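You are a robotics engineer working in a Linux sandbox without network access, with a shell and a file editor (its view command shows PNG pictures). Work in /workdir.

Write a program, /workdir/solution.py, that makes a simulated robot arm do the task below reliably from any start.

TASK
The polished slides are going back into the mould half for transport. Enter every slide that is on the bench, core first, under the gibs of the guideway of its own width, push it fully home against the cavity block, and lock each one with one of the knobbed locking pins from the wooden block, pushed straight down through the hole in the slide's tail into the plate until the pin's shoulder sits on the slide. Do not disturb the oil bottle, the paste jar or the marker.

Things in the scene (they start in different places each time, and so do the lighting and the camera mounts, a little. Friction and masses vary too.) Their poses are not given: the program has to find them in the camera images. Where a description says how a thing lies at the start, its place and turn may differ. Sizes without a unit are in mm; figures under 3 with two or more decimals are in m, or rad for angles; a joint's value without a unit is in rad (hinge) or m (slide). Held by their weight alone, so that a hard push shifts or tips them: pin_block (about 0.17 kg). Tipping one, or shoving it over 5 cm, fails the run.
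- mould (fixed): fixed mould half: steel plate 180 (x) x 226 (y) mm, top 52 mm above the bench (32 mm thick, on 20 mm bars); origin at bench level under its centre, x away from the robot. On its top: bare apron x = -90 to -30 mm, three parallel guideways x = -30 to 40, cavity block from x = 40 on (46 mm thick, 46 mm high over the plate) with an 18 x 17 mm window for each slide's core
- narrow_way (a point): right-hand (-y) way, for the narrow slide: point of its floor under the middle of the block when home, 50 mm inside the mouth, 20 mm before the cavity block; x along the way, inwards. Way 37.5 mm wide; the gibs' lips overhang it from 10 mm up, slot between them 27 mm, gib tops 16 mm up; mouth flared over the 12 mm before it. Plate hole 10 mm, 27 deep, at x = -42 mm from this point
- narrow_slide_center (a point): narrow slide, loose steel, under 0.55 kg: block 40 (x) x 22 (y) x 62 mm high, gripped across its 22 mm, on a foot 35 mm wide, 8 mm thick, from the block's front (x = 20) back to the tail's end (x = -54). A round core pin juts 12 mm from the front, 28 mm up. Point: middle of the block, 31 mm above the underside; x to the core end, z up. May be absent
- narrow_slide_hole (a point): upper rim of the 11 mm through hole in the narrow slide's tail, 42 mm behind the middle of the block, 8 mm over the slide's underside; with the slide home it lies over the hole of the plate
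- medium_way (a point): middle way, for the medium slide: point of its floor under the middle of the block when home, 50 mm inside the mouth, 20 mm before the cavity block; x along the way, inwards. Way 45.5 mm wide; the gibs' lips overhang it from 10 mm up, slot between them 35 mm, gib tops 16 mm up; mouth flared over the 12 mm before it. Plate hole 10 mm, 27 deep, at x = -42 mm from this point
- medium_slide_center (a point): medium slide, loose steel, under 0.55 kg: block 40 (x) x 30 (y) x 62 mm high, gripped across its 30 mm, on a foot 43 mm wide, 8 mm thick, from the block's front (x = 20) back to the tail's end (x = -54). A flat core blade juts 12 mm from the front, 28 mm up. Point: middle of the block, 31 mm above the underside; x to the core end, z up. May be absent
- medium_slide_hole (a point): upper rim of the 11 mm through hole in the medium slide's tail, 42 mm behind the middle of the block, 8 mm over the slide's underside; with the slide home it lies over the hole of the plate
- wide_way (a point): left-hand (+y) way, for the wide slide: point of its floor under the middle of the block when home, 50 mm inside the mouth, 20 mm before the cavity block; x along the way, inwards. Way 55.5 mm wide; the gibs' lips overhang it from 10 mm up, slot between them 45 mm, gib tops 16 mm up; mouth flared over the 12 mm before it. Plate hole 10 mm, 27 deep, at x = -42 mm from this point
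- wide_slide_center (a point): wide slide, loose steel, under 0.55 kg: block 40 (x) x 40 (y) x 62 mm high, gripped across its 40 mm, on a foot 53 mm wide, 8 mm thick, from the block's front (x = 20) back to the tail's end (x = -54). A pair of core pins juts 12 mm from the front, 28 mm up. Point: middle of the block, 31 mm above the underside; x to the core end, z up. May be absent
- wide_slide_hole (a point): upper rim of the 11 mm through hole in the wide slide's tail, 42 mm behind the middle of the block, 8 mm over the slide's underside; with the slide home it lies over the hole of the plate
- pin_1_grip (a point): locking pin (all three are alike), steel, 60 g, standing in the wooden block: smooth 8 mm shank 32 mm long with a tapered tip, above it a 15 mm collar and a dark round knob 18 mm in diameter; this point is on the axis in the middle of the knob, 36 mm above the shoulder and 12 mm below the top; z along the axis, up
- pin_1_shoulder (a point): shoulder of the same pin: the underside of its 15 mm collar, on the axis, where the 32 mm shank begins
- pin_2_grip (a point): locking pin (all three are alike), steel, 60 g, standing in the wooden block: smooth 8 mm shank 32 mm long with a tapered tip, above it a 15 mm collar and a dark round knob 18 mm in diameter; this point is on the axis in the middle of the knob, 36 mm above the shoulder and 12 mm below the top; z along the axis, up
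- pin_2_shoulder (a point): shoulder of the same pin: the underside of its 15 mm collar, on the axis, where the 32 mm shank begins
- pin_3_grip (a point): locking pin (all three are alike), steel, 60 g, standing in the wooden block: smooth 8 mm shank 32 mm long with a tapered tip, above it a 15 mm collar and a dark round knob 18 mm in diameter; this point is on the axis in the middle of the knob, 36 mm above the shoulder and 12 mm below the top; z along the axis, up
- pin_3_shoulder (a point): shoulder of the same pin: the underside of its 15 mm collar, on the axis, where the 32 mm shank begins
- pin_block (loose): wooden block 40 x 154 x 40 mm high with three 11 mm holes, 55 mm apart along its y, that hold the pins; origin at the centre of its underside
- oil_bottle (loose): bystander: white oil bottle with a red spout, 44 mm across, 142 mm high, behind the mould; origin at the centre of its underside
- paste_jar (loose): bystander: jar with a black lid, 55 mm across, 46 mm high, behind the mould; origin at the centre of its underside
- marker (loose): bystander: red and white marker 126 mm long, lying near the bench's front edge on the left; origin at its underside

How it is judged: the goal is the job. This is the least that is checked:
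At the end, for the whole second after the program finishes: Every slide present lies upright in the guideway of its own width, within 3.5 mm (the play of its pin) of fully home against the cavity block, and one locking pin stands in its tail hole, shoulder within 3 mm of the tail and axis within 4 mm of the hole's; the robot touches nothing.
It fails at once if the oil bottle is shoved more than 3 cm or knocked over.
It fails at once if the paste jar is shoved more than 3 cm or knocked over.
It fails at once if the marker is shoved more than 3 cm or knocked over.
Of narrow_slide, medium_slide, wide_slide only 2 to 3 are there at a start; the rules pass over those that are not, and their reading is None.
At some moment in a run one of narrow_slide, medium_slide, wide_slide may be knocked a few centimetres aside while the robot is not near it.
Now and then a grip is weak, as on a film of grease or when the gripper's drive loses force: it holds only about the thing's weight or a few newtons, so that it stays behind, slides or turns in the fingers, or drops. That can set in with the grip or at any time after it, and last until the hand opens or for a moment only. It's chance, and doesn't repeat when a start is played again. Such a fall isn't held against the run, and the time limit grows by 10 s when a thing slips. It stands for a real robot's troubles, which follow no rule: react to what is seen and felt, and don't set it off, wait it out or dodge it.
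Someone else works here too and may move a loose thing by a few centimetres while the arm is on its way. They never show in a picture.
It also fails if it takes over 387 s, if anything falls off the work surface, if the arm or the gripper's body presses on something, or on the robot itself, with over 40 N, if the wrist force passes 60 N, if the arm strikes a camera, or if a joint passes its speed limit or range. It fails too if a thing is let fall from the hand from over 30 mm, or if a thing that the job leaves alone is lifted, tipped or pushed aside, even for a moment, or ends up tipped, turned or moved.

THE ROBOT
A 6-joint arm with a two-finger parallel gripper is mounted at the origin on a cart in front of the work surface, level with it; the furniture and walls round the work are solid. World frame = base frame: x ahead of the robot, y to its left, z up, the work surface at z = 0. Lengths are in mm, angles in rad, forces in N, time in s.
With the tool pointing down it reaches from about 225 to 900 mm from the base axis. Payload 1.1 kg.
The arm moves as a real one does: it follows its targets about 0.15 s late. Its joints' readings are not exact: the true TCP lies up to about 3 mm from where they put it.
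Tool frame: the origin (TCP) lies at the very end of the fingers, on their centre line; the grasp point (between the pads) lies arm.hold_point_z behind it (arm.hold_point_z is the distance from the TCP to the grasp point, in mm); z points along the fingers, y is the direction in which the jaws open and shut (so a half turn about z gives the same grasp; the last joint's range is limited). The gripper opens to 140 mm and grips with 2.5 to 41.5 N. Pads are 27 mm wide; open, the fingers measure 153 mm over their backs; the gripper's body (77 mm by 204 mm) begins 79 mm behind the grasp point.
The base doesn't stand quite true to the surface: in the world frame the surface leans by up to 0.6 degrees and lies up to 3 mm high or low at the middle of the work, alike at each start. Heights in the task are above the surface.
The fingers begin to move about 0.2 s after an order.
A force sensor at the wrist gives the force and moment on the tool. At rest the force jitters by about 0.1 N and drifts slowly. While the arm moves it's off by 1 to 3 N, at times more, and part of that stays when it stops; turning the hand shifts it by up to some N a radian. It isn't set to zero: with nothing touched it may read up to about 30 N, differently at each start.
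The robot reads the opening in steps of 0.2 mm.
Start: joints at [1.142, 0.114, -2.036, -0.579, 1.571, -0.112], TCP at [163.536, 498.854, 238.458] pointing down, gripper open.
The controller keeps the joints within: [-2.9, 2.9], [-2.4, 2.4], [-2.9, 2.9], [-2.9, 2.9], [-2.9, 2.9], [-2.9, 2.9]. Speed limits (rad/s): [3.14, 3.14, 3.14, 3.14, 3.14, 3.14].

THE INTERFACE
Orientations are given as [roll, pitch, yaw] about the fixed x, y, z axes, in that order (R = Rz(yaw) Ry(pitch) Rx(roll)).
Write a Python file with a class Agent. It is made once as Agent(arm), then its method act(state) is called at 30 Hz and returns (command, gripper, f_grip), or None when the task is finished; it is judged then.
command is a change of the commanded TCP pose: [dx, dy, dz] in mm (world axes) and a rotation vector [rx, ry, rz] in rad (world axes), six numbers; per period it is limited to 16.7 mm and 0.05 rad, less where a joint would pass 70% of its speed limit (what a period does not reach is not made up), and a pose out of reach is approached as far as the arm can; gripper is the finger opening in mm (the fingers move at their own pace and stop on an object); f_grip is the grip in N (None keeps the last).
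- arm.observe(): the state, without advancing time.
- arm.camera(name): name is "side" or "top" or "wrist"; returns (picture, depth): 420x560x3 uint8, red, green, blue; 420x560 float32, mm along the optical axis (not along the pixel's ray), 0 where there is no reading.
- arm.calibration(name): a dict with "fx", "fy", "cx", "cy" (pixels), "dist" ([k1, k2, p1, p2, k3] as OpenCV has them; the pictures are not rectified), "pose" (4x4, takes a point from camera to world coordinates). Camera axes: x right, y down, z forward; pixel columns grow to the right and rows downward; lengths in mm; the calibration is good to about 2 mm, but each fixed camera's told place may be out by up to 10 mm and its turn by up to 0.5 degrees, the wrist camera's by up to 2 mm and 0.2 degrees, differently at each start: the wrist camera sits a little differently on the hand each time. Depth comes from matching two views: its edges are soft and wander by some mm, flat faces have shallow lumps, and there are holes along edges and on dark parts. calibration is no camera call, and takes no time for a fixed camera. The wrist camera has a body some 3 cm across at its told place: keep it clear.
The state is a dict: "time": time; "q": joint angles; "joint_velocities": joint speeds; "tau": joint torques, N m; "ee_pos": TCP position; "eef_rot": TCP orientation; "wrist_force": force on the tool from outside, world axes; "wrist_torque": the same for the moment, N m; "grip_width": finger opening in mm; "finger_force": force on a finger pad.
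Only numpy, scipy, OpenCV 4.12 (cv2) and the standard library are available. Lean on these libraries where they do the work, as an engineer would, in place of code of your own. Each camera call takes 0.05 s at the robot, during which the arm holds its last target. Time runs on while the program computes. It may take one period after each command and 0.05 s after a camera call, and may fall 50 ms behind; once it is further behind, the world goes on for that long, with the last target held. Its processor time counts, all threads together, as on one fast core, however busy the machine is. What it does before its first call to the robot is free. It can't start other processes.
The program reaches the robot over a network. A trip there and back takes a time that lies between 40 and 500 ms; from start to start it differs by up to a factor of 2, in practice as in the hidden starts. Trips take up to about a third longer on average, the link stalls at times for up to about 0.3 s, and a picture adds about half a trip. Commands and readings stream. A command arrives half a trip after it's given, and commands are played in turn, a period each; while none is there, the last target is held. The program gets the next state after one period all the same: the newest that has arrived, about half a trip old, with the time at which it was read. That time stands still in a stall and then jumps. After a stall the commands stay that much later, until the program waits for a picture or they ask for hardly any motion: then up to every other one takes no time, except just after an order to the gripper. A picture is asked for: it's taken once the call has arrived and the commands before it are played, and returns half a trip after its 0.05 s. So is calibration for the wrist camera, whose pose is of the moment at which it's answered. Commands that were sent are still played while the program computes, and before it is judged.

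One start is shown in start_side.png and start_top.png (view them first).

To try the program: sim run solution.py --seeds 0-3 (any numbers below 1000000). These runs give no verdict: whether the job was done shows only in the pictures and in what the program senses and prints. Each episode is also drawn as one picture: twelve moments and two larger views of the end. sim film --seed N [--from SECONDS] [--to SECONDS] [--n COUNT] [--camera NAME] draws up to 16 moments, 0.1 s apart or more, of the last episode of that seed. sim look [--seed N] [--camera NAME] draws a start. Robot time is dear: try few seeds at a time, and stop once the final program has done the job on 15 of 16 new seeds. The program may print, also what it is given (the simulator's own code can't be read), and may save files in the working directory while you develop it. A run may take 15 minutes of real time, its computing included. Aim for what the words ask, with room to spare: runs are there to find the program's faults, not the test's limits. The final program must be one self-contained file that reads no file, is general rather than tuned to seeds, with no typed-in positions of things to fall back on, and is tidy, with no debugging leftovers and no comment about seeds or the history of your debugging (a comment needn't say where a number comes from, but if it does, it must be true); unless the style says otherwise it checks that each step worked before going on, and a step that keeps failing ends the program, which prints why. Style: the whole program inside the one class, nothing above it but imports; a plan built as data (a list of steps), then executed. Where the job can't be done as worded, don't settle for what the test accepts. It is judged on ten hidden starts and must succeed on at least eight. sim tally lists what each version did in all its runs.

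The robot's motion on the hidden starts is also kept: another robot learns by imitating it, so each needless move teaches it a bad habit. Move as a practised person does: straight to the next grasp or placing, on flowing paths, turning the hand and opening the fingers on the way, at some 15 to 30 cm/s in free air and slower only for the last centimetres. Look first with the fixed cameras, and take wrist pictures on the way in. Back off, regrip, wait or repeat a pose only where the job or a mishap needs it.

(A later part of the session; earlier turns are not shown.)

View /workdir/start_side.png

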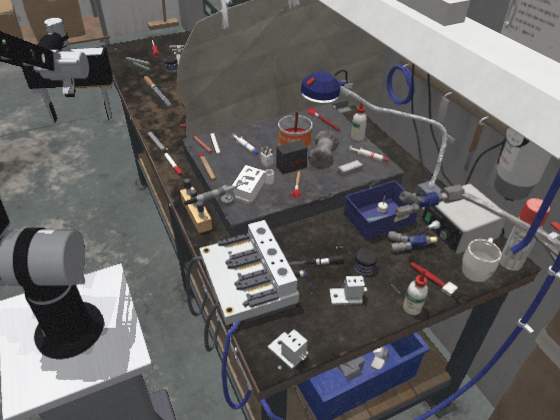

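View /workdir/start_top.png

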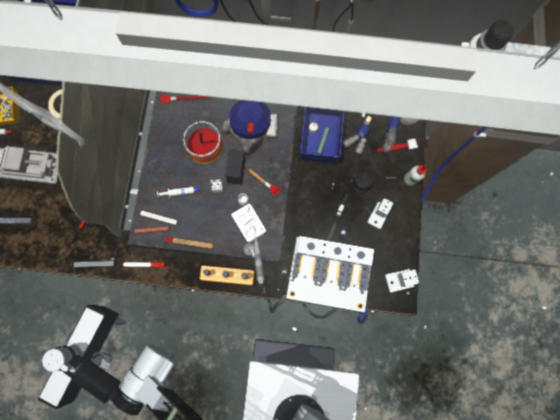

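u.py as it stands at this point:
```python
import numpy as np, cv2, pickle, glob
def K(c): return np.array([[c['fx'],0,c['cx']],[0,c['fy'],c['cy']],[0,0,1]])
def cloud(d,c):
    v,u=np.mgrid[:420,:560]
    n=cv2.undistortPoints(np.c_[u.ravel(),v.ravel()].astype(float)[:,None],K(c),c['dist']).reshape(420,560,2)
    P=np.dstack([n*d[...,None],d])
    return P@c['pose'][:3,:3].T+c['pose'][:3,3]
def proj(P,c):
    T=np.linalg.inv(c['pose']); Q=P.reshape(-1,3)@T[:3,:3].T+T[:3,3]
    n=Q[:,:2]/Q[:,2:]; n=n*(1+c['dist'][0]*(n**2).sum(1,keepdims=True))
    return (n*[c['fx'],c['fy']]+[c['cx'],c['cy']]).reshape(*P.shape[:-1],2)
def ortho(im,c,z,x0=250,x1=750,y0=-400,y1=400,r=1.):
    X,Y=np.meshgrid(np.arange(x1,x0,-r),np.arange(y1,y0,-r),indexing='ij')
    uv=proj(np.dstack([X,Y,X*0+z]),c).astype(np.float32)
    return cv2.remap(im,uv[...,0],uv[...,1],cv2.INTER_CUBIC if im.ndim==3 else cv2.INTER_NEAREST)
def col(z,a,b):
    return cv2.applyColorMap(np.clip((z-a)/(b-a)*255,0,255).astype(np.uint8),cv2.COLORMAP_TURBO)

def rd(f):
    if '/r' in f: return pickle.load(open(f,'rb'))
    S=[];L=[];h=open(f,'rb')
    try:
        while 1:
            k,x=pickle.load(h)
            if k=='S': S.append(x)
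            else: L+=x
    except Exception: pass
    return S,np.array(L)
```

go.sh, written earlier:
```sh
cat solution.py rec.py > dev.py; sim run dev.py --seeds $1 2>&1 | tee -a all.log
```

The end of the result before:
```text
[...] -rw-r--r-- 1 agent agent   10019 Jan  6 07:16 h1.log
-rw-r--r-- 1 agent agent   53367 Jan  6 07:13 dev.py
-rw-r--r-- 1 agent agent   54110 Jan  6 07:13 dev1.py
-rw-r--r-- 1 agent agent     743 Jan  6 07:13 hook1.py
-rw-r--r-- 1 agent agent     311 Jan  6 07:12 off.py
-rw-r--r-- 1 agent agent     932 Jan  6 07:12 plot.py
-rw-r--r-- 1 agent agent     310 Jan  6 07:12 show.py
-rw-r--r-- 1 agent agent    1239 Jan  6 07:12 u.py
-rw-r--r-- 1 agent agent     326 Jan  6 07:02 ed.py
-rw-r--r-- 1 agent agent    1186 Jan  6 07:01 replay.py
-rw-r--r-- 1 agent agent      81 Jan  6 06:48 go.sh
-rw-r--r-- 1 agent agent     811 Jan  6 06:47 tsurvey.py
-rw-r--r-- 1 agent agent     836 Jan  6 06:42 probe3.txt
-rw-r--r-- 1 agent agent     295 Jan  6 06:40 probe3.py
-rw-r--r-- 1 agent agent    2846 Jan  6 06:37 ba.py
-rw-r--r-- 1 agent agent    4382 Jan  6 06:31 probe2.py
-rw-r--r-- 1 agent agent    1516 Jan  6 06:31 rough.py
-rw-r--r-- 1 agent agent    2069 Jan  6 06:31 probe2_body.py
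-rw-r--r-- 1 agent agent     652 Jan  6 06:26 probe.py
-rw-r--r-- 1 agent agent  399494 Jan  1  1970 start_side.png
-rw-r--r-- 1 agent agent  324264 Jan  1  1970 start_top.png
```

```bash
cd /workdir; cat go.sh ed.py; ls -lt d | head -30; cat > lift.py <<'E'
from u import *
import sys
np.set_printoptions(suppress=True,linewidth=200,precision=1)
for f in sys.argv[1:]:
    try:S,L=rd(f)
    except Exception: continue
    held=(abs(L[:,13]-18)<1.5)&(L[:,14]==0)&(L[:,2]>120)&(L[:,3]<75)
    for i in np.flatnonzero(held[1:]&~held[:-1])+1:
        j=i+np.argmax(L[i:,3]>L[i,3]+.05)
        k=j+np.argmax(L[j:,9]>L[j,9]+45)
        if k<=j or k-j>60: continue
        print(f,round(L[j,0],1),'yaw',round(L[j,6],2),'cmd dxy',L[k-6,1:3]-L[j,1:3],'off',L[j,7:10]-L[j,1:4])
        s=slice(j,k+1,2)
        for n,c in (('dz',9),('dx',7),('dy',8),('Fx',10),('Fy',11),('Fz',12)): print('  ',n,L[s,c]-L[j,c])
        print('   rot mrad',((L[s,-3:-1]-L[j,-3:-1]+np.pi)%(2*np.pi)-np.pi).T.ravel()*1000)
E
python3 lift.py $(ls -t d/s*.pk | head -14) | head -120
```

```text
cat solution.py rec.py > dev.py; sim run dev.py --seeds $1 2>&1 | tee -a all.log
s=open('/workdir/solution.py').read()
H='    # ------------------------------------------------------------------ '
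def between(a,b,new):
    global s
    i=s.index(a); j=s.index(b,i); s=s[:i]+new+s[j:]
def rep(a,b):
    global s
    assert a in s, a
    s=s.replace(a,b)
def save(): open('/workdir/solution.py','w').write(s)
total 583472
-rw-r--r-- 1 agent agent 51698788 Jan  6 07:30 s220387701422.pk
-rw-r--r-- 1 agent agent 41692182 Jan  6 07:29 s220387607025.pk
-rw-r--r-- 1 agent agent 23383291 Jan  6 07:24 s220210186.pk
-rw-r--r-- 1 agent agent 11739107 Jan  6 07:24 s220210154.pk
-rw-r--r-- 1 agent agent 11634656 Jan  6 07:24 s220210155.pk
-rw-r--r-- 1 agent agent 35042756 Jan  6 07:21 s219937045.pk
-rw-r--r-- 1 agent agent 11629828 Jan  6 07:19 s219937157.pk
-rw-r--r-- 1 agent agent 11629076 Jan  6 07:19 s219937036.pk
-rw-r--r-- 1 agent agent 11631734 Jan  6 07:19 s219936995.pk
-rw-r--r-- 1 agent agent 36783953 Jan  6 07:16 s219590928.pk
-rw-r--r-- 1 agent agent 36742831 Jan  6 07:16 s219590808.pk
-rw-r--r-- 1 agent agent 31731489 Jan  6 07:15 s219590631.pk
-rw-r--r-- 1 agent agent 31715840 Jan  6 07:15 s219590664.pk
-rw-r--r-- 1 agent agent 35014020 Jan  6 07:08 r219044984.pk
-rw-r--r-- 1 agent agent 33357849 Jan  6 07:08 r219044285.pk
-rw-r--r-- 1 agent agent 33389478 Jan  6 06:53 r218130741.pk
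-rw-r--r-- 1 agent agent  3294381 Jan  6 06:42 p217723681.pk
-rw-r--r-- 1 agent agent  3294381 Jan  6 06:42 p217721737.pk
-rw-r--r-- 1 agent agent  3294381 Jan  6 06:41 p217718911.pk
-rw-r--r-- 1 agent agent  3294381 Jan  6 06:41 p217718606.pk
-rw-r--r-- 1 agent agent  3294381 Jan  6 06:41 p217708678.pk
-rw-r--r-- 1 agent agent  3294381 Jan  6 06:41 p217706669.pk
-rw-r--r-- 1 agent agent  3294381 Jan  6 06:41 p217702235.pk
-rw-r--r-- 1 agent agent  3294381 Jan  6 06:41 p217701789.pk
-rw-r--r-- 1 agent agent  3294381 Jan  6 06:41 p217691020.pk
-rw-r--r-- 1 agent agent  3294381 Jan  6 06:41 p217688397.pk
-rw-r--r-- 1 agent agent  3294381 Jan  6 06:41 p217687598.pk
-rw-r--r-- 1 agent agent  3294381 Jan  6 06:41 p217686854.pk
-rw-r--r-- 1 agent agent  3294381 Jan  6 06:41 p217673741.pk
d/s220387701422.pk 47.6 yaw 0.0 cmd dxy [ 0.4 -3.4] off [-0.   0.2 -0.2]
   dz [ 0.  -0.  -0.  -0.  -0.  -0.   0.   1.   5.1  9.5 23.2 35.4 48.5]
   dx [ 0.   0.   0.   0.   0.   0.  -0.2 -1.4 -2.2 -2.2 -1.9 -1.5 -1.2]
   dy [ 0.   0.   0.   0.   0.   0.  -0.1 -0.8 -1.2 -1.2 -1.  -0.8 -0.7]
   Fx [ 0.  -0.  -0.   0.1 -0.1 -0.1  0.6  0.6  0.5  0.  -0.7 -1.2 -0.6]
   Fy [ 0.   0.3 -0.  -0.1 -0.1 -0.1  0.8  0.8  0.7  0.   1.   1.6  1. ]
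   Fz [ 0.   0.3  0.6  1.   1.3  1.3 -1.6 -2.9 -3.9 -4.2 -4.6 -3.2 -3.3]
   rot mrad [ 0.   0.   0.   0.   0.   0.  -0.5 -2.7 -3.9 -3.9 -3.5 -2.9 -2.2  0.  -0.  -0.  -0.  -0.  -0.   0.9  4.9  7.   7.1  6.3  5.2  4. ]
d/s220387701422.pk 57.9 yaw -1.05 cmd dxy [ 0.3 -2.9] off [ 0.1  0.2 -0.1]
   dz [ 0.  -0.  -0.  -0.  -0.  -0.   0.   0.7  5.9 13.7 22.3 30.8 48.3]
   dx [ 0.   0.   0.   0.   0.   0.  -0.3 -1.5 -2.3 -2.2 -2.  -1.8 -1.4]
   dy [ 0.  -0.   0.   0.   0.   0.  -0.1 -0.7 -1.1 -1.  -0.9 -0.9 -0.7]
   Fx [ 0.  -0.1 -0.1 -0.2 -0.2 -0.2  0.7  0.6  0.4  1.4  1.1  0.2 -0.1]
   Fy [ 0.  -0.1  0.  -0.1 -0.   0.   0.6  0.7 -0.9 -0.2  0.5  0.   0.4]
   Fz [ 0.   0.2  0.8  1.4  1.8  1.7 -1.2 -3.8 -4.2 -2.8 -2.6 -1.8 -3.1]
   rot mrad [ 0.   0.   0.   0.   0.   0.  -1.2 -5.5 -8.3 -7.8 -7.4 -7.  -5.4  0.  -0.  -0.  -0.  -0.  -0.   0.1  0.7  1.   1.   0.9  0.9  0.7]
d/s220387701422.pk 74.3 yaw -1.31 cmd dxy [0. 0.] off [0.2 0.3 0. ]
   dz [ 0.  -0.  -0.  -0.  -0.  -0.   0.   1.2  3.3 12.9 23.2 35.4 48.5]
   dx [ 0.   0.   0.   0.   0.   0.  -0.2 -1.6 -2.2 -2.3 -2.  -1.6 -1.3]
   dy [ 0.  -0.  -0.  -0.  -0.  -0.  -0.1 -0.7 -1.  -1.1 -0.9 -0.8 -0.6]
   Fx [ 0.   0.  -0.  -0.2 -0.1 -0.3  0.5  0.1  0.3  1.7  0.6  1.  -0. ]
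   Fy [ 0.   0.   0.2 -0.   0.  -0.1  0.2 -0.2  0.3 -0.9 -0.5  0.5  0.1]
   Fz [ 0.   0.5  0.9  1.2  1.4  1.4 -1.5 -3.3 -4.  -2.9 -2.8 -1.7 -2.5]
   rot mrad [ 0.   0.   0.   0.   0.   0.  -0.9 -6.  -7.8 -8.5 -7.8 -6.5 -5.   0.  -0.  -0.1 -0.1 -0.1 -0.1 -0.1 -1.  -1.3 -1.4 -1.3 -1.1 -0.8]
d/s220387607025.pk 35.1 yaw -1.17 cmd dxy [ 0.9 -3.3] off [ 0.   0.2 -0.2]
   dz [ 0.  -0.  -0.  -0.  -0.  -0.   0.   1.   5.2 11.7 23.1 36.9 48.4]
   dx [ 0.   0.   0.   0.   0.   0.  -0.2 -1.6 -2.3 -2.3 -2.  -1.6 -1.3]
   dy [ 0.  -0.   0.   0.   0.   0.  -0.1 -0.7 -1.  -0.9 -0.8 -0.7 -0.6]
   Fx [ 0.   0.  -0.1  0.  -0.  -0.3  1.   0.6  0.6 -0.1  0.6  1.   2. ]
   Fy [ 0.  -0.2 -0.1 -0.2 -0.2 -0.2 -0.2  0.   0.1 -1.8 -1.9 -0.3 -0.6]
   Fz [ 0.   0.5  1.   1.1  1.6  1.5 -1.5 -3.9 -3.8 -3.1 -2.6 -3.8 -3.5]
   rot mrad [ 0.   0.   0.   0.   0.   0.  -0.7 -5.9 -8.1 -8.2 -7.6 -6.1 -4.9  0.   0.   0.  -0.   0.   0.   0.   0.1  0.1  0.1  0.1  0.1  0.1]
d/s220387607025.pk 47.3 yaw -0.12 cmd dxy [ 1.2 -3.9] off [ 0.1  0.3 -0.1]
   dz [ 0.  -0.  -0.  -0.  -0.  -0.   0.   0.9  5.7 13.8 23.  33.6 50. ]
   dx [ 0.   0.   0.   0.   0.   0.  -0.3 -1.6 -2.3 -2.2 -2.  -1.7 -1.3]
   dy [ 0.   0.   0.   0.   0.   0.  -0.1 -0.8 -1.2 -1.2 -1.1 -0.9 -0.7]
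   Fx [ 0.  -0.1 -0.1  0.1  0.1  0.1  1.   0.9  0.7  0.4  0.3  0.7  0.2]
   Fy [ 0.  -0.1 -0.2 -0.2 -0.2 -0.3  0.3  0.5  0.6  0.5  0.4 -0.9  0.3]
   Fz [ 0.   0.3  1.   1.1  1.7  1.5 -1.5 -3.4 -2.8 -1.8 -2.2 -1.9 -2.8]
   rot mrad [ 0.   0.   0.   0.   0.   0.  -0.6 -3.5 -4.9 -4.7 -4.4 -3.8 -2.9  0.  -0.  -0.  -0.  -0.  -0.   0.9  5.   6.9  6.7  6.3  5.5  4.1]
d/s219937045.pk 35.2 yaw -0.9 cmd dxy [ 1.6 -3.9] off [-0.   0.2 -0.2]
   dz [ 0.  -0.  -0.  -0.  -0.  -0.   0.1  1.3  5.9 13.9 24.5 36.9 48.4]
   dx [ 0.   0.   0.   0.   0.   0.  -0.4 -1.7 -2.3 -2.2 -1.9 -1.6 -1.2]
   dy [ 0.   0.  -0.  -0.  -0.  -0.  -0.3 -0.9 -1.2 -1.1 -1.  -0.8 -0.7]
   Fx [ 0.  -0.1 -0.2 -0.4 -0.4 -0.4  0.3 -0.   0.5  1.2  1.1 -0.5  0.5]
   Fy [ 0.   0.  -0.1 -0.1 -0.   0.1  1.   0.5 -0.2 -0.5 -0.9 -1.4 -0.2]
   Fz [ 0.   0.5  0.9  1.2  1.1  1.3 -2.3 -3.7 -5.6 -3.6 -2.6 -1.4 -3.7]
   rot mrad [ 0.   0.   0.   0.   0.   0.  -1.7 -6.4 -8.2 -8.1 -7.4 -6.1 -4.9  0.  -0.  -0.1 -0.1 -0.1 -0.1  0.2  1.3  1.8  1.7  1.6  1.2  1. ]
d/s219937045.pk 43.4 yaw -0.11 cmd dxy [ 1.8 -5.2] off [0.1 0.3 0.1]
   dz [ 0.  -0.  -0.  -0.  -0.  -0.   0.   1.   4.4  9.6 23.3 33.9 48.5]
   dx [ 0.   0.   0.   0.   0.1  0.  -0.2 -1.4 -2.1 -2.1 -1.8 -1.5 -1.2]
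   dy [ 0.   0.   0.   0.   0.   0.  -0.  -0.7 -1.1 -1.2 -1.  -0.8 -0.7]
   Fx [ 0.  -0.2 -0.2 -0.4 -0.4 -0.2  0.4  0.4  1.   0.7 -0.6  0.1  1.1]
   Fy [ 0.  -0.  -0.1  0.  -0.1 -0.2 -0.   0.  -0.1  0.4  1.  -0.5 -0.2]
   Fz [ 0.   0.2  0.4  0.7  1.1  0.9 -1.8 -3.2 -2.9 -2.8 -2.4 -1.5 -2.2]
   rot mrad [ 0.   0.   0.1  0.1  0.1  0.1 -0.2 -2.9 -4.1 -4.4 -3.8 -3.2 -2.3  0.  -0.  -0.1 -0.1 -0.2 -0.1  0.8  4.5  6.1  6.4  5.6  4.8  3.6]
d/s219937045.pk 53.8 yaw -0.11 cmd dxy [ 2.2 -5.5] off [ 0.   0.4 -0. ]
   dz [ 0.  -0.  -0.  -0.  -0.  -0.   0.   0.9  4.9 12.7 23.2 35.5 46.9]
   dx [ 0.   0.   0.   0.   0.   0.  -0.2 -1.3 -2.  -1.9 -1.6 -1.3 -1.1]
   dy [ 0.   0.   0.   0.   0.   0.  -0.1 -0.9 -1.5 -1.4 -1.2 -0.9 -0.8]
   Fx [ 0.  -0.2 -0.2 -0.2 -0.1 -0.1  0.6  0.2  0.7  0.1  0.9  1.8 -0.8]
   Fy [ 0.  -0.  -0.1 -0.1 -0.2 -0.   0.7  0.3  0.1  0.9  0.5  1.9  0.5]
   Fz [ 0.   0.3  0.7  1.   1.   1.2 -1.2 -3.2 -3.7 -3.7 -3.6 -3.4 -2.9]
   rot mrad [ 0.   0.   0.   0.   0.   0.  -0.5 -3.6 -5.3 -5.2 -4.5 -3.6 -2.8  0.  -0.  -0.  -0.  -0.  -0.   0.6  4.   5.9  5.8  5.   4.   3.1]
d/s219590928.pk 43.6 yaw -1.17 cmd dxy [ 1.6 -4.7] off [ 0.   0.3 -0.1]
   dz [ 0.  -0.  -0.  -0.  -0.  -0.   0.1  0.3  0.6  1.7  6.5 15.6 25.  39.  50.5]
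   dx [ 0.   0.   0.   0.1  0.1  0.1 -0.6 -0.7 -0.9 -1.7 -2.2 -2.1 -1.8 -1.4 -1.1]
   dy [ 0.   0.   0.   0.   0.   0.  -0.2 -0.3 -0.3 -0.6 -0.7 -0.7 -0.6 -0.5 -0.4]
   Fx [ 0.  -0.2 -0.3 -0.1 -0.1 -0.1  0.8  1.   0.9  0.   1.1  0.5 -0.1  0.6 -0.6]
   Fy [ 0.  -0.1 -0.   0.1  0.1  0.1 -0.1 -0.  -0.  -0.   0.6  0.7  1.5  0.8 -0.3]
   Fz [ 0.   0.5  0.7  0.9  0.9  0.9 -2.6 -2.6 -3.3 -3.7 -3.6 -3.4 -2.2 -2.8 -3.6]
   rot mrad [ 0.   0.1  0.1  0.2  0.2  0.2 -2.1 -2.7 -3.1 -5.5 -7.5 -7.5 -6.9 -5.2 -4.   0.   0.   0.   0.   0.   0.   0.2  0.3  0.3  0.5  0.6  0.6  0.6  0.5  0.4]
d/s219590928.pk 53.6 yaw -0.9 cmd dxy [ 1.  -2.2] off [-0.   0.2 -0.3]
   dz [ 0.  -0.  -0.  -0.  -0.  -0.   0.3  1.8  7.8 17.8 29.2 41.9]
   dx [ 0.   0.   0.   0.   0.   0.  -0.9 -1.7 -2.1 -2.  -1.7 -1.4]
   dy [ 0.   0.   0.   0.   0.   0.  -0.4 -0.8 -1.  -1.  -0.8 -0.6]
   Fx [ 0.   0.2  0.3  0.   0.2  0.1  0.6  0.4  0.3 -0.4  0.3 -0. ]
   Fy [ 0.  -0.3 -0.1 -0.1 -0.2  0.   0.1 -0.3 -0.3 -0.5 -1.7 -0.8]
   Fz [ 0.   0.4  0.6  0.9  1.   0.6 -2.5 -2.9 -2.6 -3.8 -3.5 -2.4]
   rot mrad [ 0.   0.   0.   0.   0.   0.  -3.4 -6.1 -7.5 -7.4 -6.4 -5.   0.   0.  -0.  -0.   0.   0.   0.8  1.4  1.7  1.7  1.5  1.1]
d/s219590928.pk 65.8 yaw -0.12 cmd dxy [ 0.5 -2.4] off [-0.2  0.6 -0.2]
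   dz [ 0.  -0.  -0.  -0.  -0.  -0.   0.4  3.1  8.4 18.3 26.5 38.8]
   dx [ 0.   0.   0.   0.1  0.1  0.1 -0.8 -1.8 -1.9 -1.6 -1.5 -1.2]
   dy [ 0.  -0.  -0.  -0.  -0.  -0.  -0.7 -1.4 -1.5 -1.3 -1.2 -1.1]
   Fx [ 0.  -0.2 -0.4 -0.2 -0.6 -0.   0.4  1.   0.7  0.7 -0.   0.7]
   Fy [ 0.  -0.1  0.3  0.2  0.3  0.5  0.   0.3 -0.5 -1.6 -0.2  0.9]
   Fz [ 0.   0.3  0.8  1.   1.   0.6 -3.2 -2.8 -3.4 -4.  -3.9 -3.5]
   rot mrad [ 0.   0.1  0.2  0.2  0.2  0.2 -2.4 -4.5 -4.7 -4.3 -4.  -3.3  0.   0.   0.1  0.1  0.1  0.1  3.3  5.9  6.1  5.4  5.1  4.2]
d/s219590808.pk 40.2 yaw -1.05 cmd dxy [ 0.4 -2.6] off [ 0.1  0.2 -0.1]
   dz [ 0.  -0.  -0.  -0.  -0.  -0.   0.   1.   5.2 12.8 23.1 35.3 48.4]
   dx [ 0.   0.   0.   0.   0.   0.  -0.3 -1.6 -2.3 -2.2 -2.1 -1.7 -1.4]
   dy [ 0.   0.   0.   0.   0.   0.  -0.1 -0.7 -1.  -1.  -0.9 -0.7 -0.6]
   Fx [ 0.  -0.3 -0.4 -0.2 -0.3 -0.2  1.1  0.8  0.6  1.2  0.9  0.7 -0.9]
   Fy [ 0.  -0.1 -0.2 -0.1 -0.3 -0.1  0.5 -0.1  0.3 -0.6  0.6  0.9  1.4]
   Fz [ 0.   0.5  1.1  1.2  1.5  1.8 -1.6 -2.7 -3.1 -2.4 -4.4 -3.2 -2.5]
   rot mrad [ 0.   0.   0.   0.   0.   0.  -1.2 -5.9 -8.  -8.1 -7.7 -6.5 -5.1  0.  -0.   0.  -0.  -0.  -0.   0.1  0.8  1.   1.   1.   0.8  0.6]
d/s219590808.pk 51.6 yaw -1.31 cmd dxy [0. 0.] off [0.3 0.4 0.2]
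   dz [ 0.  -0.  -0.  -0.  -0.  -0.  -0.   1.   5.  12.5 22.8 35.  43.1]
   dx [ 0.   0.   0.   0.   0.   0.  -0.  -1.9 -2.8 -2.8 -2.6 -2.2 -1.9]
   dy [ 0.   0.   0.   0.   0.   0.1  0.1 -0.5 -0.8 -0.8 -0.7 -0.6 -0.5]
   Fx [ 0.  -0.2 -0.2 -0.3 -0.1 -0.1  1.   1.2  0.3 -0.3 -1.5  1.   0.5]
   Fy [ 0.  -0.1  0.  -0.2 -0.3 -0.4 -0.   0.3  0.3  0.4  0.2  0.4 -0.4]
   Fz [ 0.   0.6  0.9  1.5  1.6  1.7  0.2 -3.  -2.6 -0.6 -1.3 -3.  -4.8]
   rot mrad [ 0.   0.1  0.1  0.1  0.1  0.1 -0.1 -6.5 -9.2 -9.4 -8.9 -7.5 -6.5  0.   0.   0.   0.  -0.  -0.  -0.  -0.1 -0.2 -0.2 -0.2 -0.1 -0.1]
d/s219590808.pk 62.5 yaw 0.0 cmd dxy [ 0.9 -6. ] off [ 0.   0.4 -0.2]
   dz [ 0.  -0.  -0.  -0.  -0.  -0.   0.   0.9  5.  12.7 20.3 35.3 43.5]
   dx [ 0.   0.   0.   0.   0.   0.  -0.2 -1.5 -2.3 -2.2 -2.  -1.6 -1.4]
   dy [ 0.   0.   0.   0.   0.   0.  -0.1 -0.8 -1.3 -1.2 -1.1 -0.9 -0.8]
   Fx [ 0.  -0.1 -0.1 -0.1  0.1 -0.2  0.6  0.4  0.3  1.2  2.   0.6  0.6]
   Fy [ 0.   0.2  0.   0.1  0.  -0.1  0.5  0.4  0.8 -0.3  1.   0.9  0.6]
   Fz [ 0.   0.5  0.8  1.3  1.6  1.4 -1.4 -2.9 -3.  -2.7 -2.9 -2.8 -1.3]
   rot mrad [ 0.   0.   0.   0.   0.   0.  -0.5 -2.8 -4.  -4.  -3.7 -3.  -2.6  0.  -0.  -0.  -0.  -0.  -0.   0.9  5.1  7.2  7.2  6.7  5.4  4.6]
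d/s219590631.pk 31.0 yaw -1.35 cmd dxy [ 1.2 -8.6] off [ 0.1  0.1 -0.1]
   dz [ 0.  -0.  -0.  -0.  -0.  -0.  -0.   0.   0.7  3.1 10.5 21.6 30.4 44.9]
   dx [ 0.   0.   0.   0.   0.   0.   0.  -0.2 -1.6 -2.3 -2.4 -2.2 -1.9 -1.5]
   dy [ 0.   0.   0.   0.   0.   0.   0.  -0.1 -0.7 -1.  -1.  -0.9 -0.8 -0.7]
   Fx [ 0.   0.   0.1 -0.3 -0.3 -0.3 -0.3  1.3  1.  -0.1 -0.8  0.4  0.1 -0.8]
   Fy [ 0.  -0.1 -0.1 -0.3 -0.2 -0.2 -0.2  0.2 -0.1 -0.2 -0.3 -1.5 -1.5 -0. ]
   Fz [ 0.   0.4  0.9  1.4  1.9  2.   2.1 -1.4 -2.6 -3.3 -2.9 -4.7 -2.3 -2.2]
   rot mrad [ 0.   0.   0.   0.   0.   0.   0.  -0.8 -5.9 -8.1 -8.7 -8.3 -7.4 -5.7  0.   0.   0.   0.   0.1  0.1  0.1 -0.1 -0.8 -1.2 -1.3 -1.2 -1.1 -0.9]
```

```bash
cd /workdir; python3 - <<'E'
import cv2,numpy as np
fs=[l.split()[-1] for l in open('tops.txt')];T=[];M=[]
for f in fs:
    im=cv2.imread(f)
    def ov(sl,k):
        a,b=[cv2.resize(x[sl],None,fx=k,fy=k,interpolation=cv2.INTER_CUBIC) for x in (im[:,:600],im[:,600:])]
        g=lambda x:np.clip((np.log(cv2.cvtColor(x,6)+3.)-2.2)*80,0,255).astype(np.uint8)
        o=np.dstack([g(b),g(b),g(a)]);cv2.putText(o,f[-7:-4],(5,25),0,.8,(0,255,0),2);return o
    T.append(np.vstack([ov(np.s_[140:215,345:460],4),ov(np.s_[282:325,115:230],4)]))
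cv2.imwrite('a.png',np.vstack([np.hstack(T[i:i+4]) for i in range(0,16,4)]))
E
```

View /workdir/a.png

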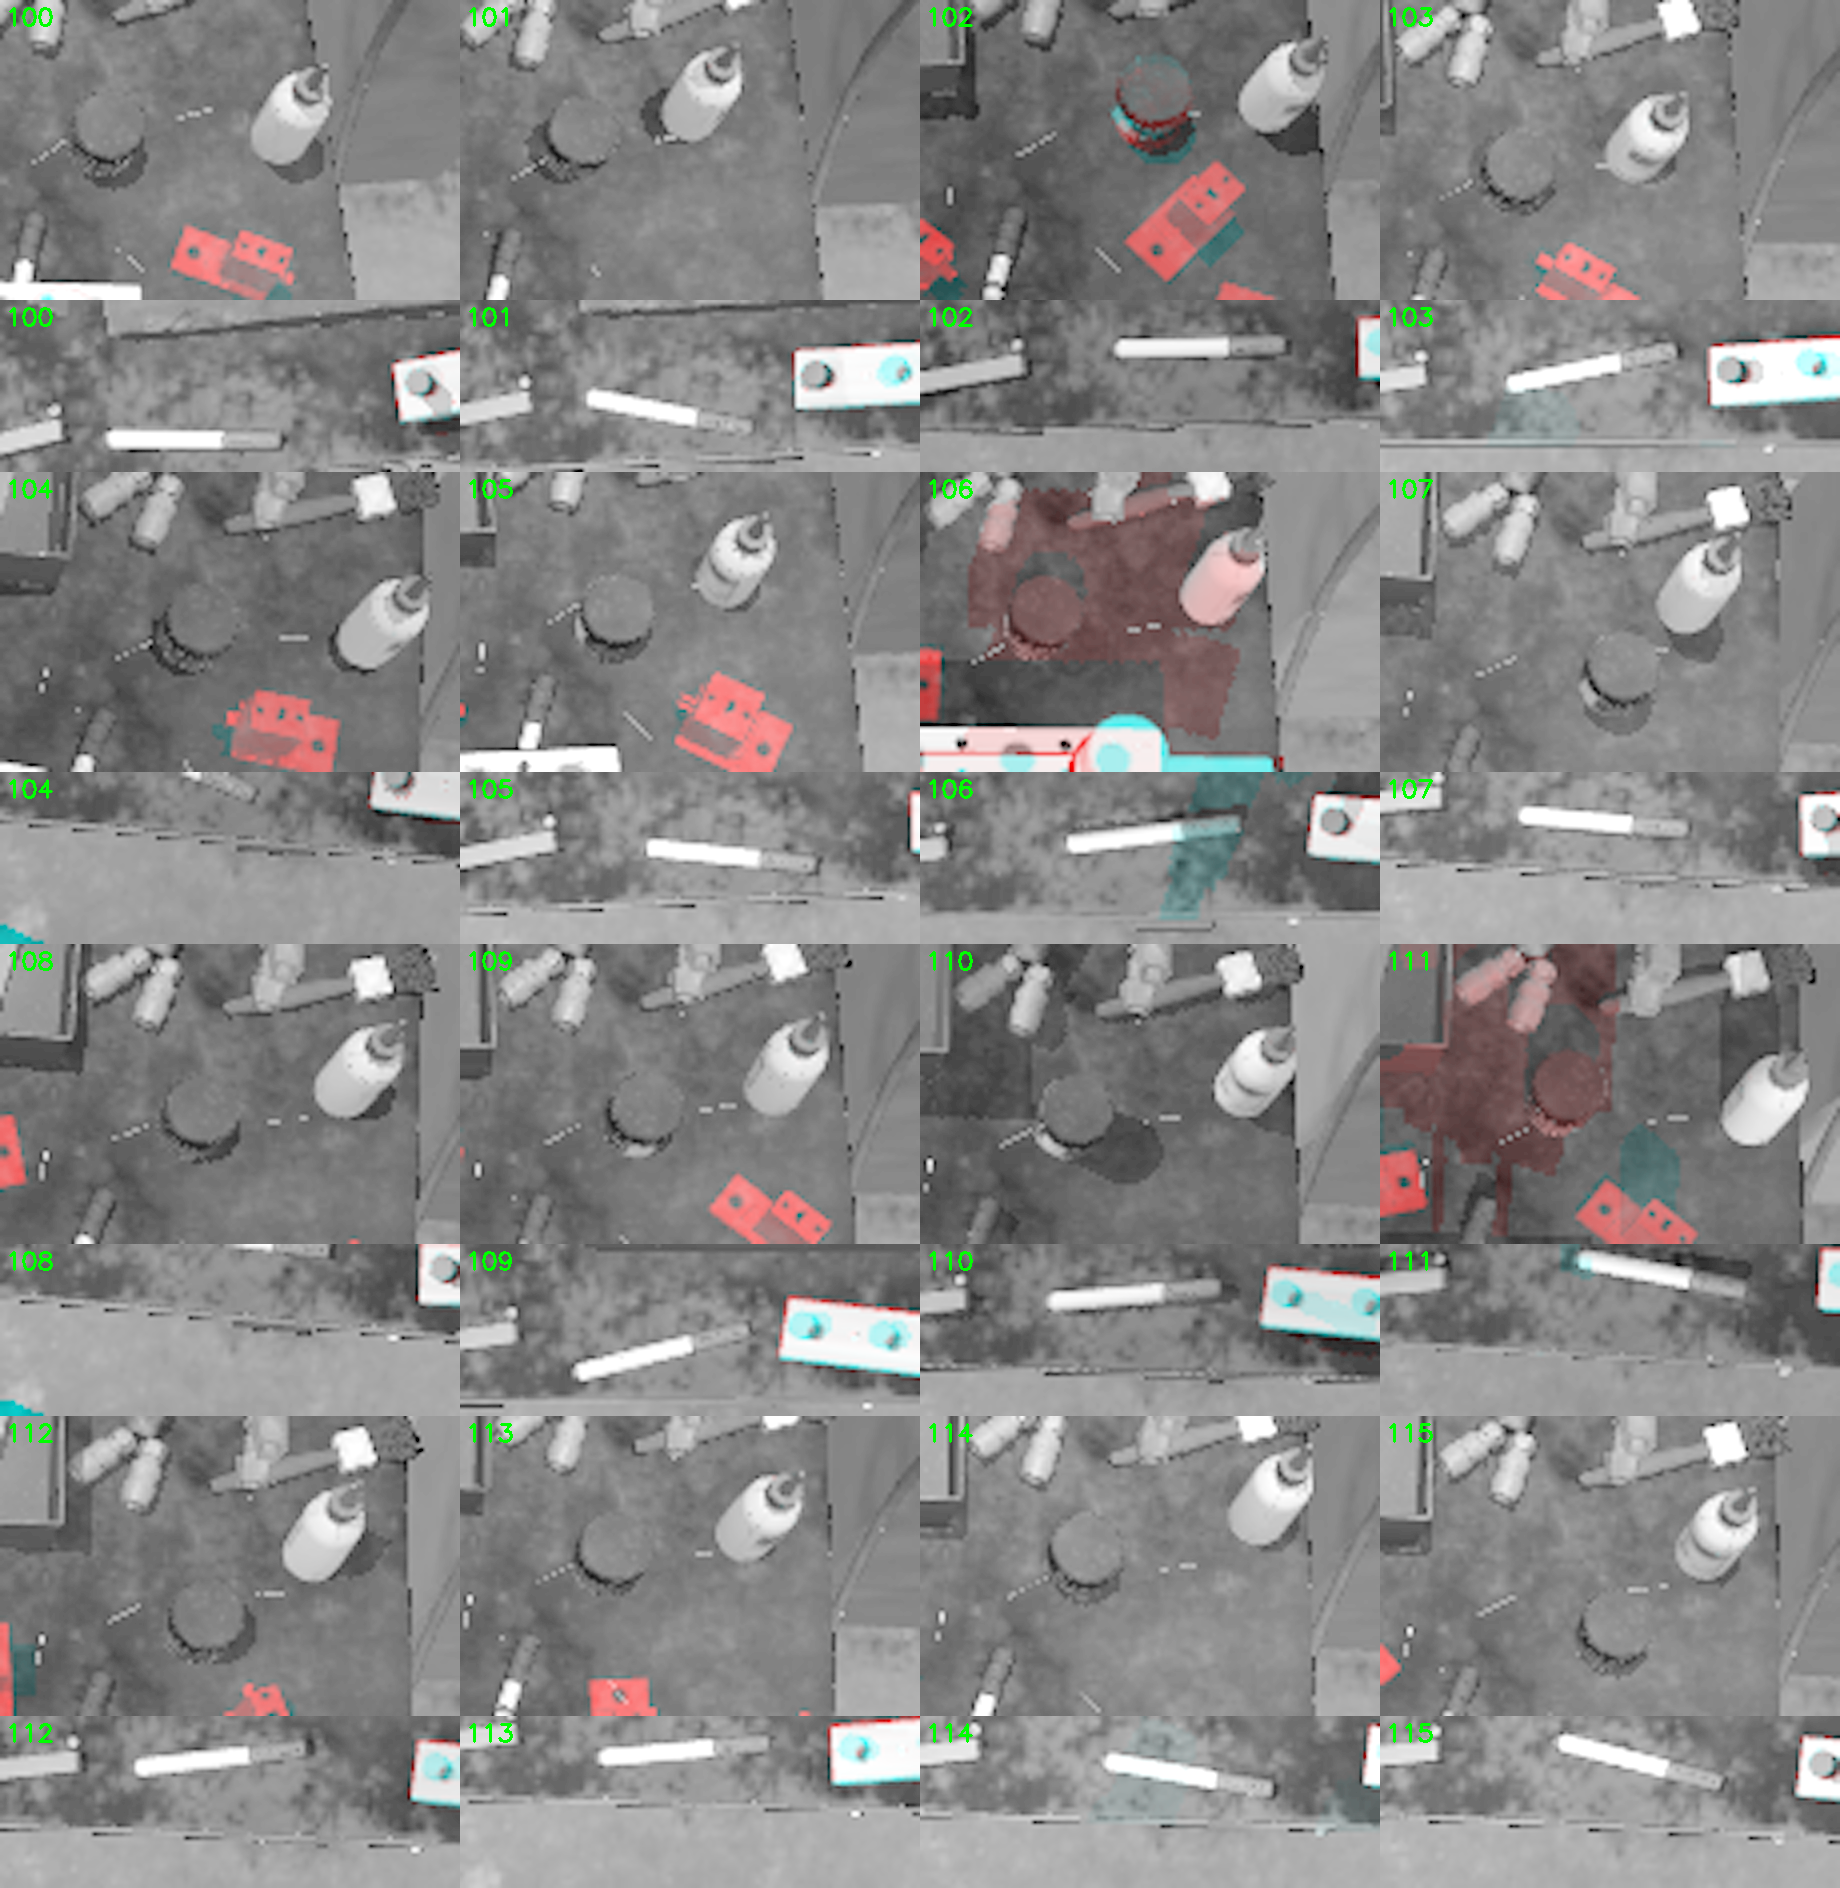

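```bash
cd /workdir; sim film --seed 102 --from 0 --to 45 --n 16 --camera top; python3 - <<'E'
import cv2,glob,os,numpy as np
f=max(glob.glob('pics/*.png'),key=os.path.getmtime);im=cv2.imread(f);T=[]
for r in range(4):
  for c in range(4):
    t=im[r*225:(r+1)*225,c*300:(c+1)*300];x=cv2.resize(t[65:135,160:240],None,fx=5,fy=5,interpolation=2);x=((x/255)**.55*255).astype(np.uint8);x[:14,:70]=t[:14,:70];T.append(x)
cv2.imwrite('a.png',np.vstack([np.hstack(T[i:i+4]) for i in range(0,16,4)]))
E
```

View /workdir/a.png

```text
picture: /workdir/pics/part_24_102.png
```

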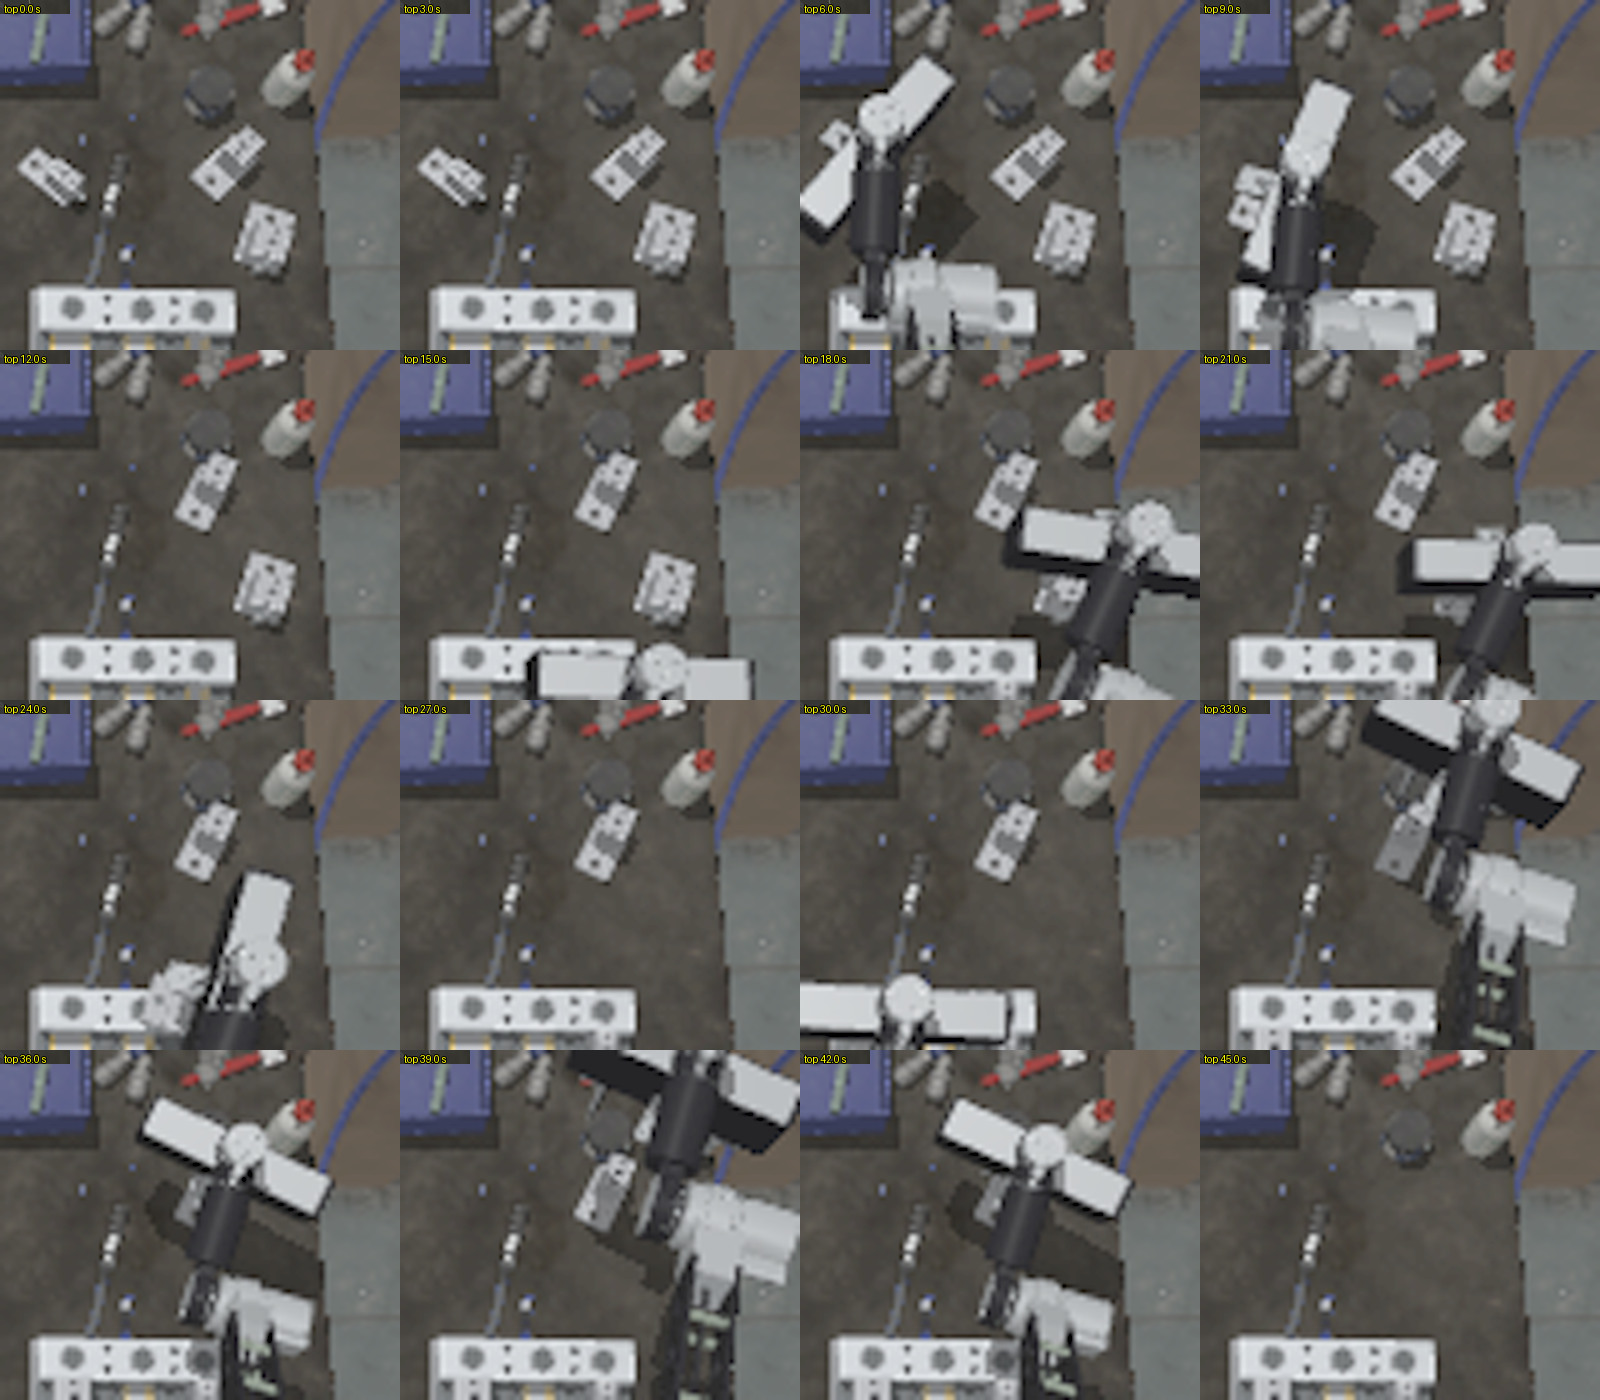

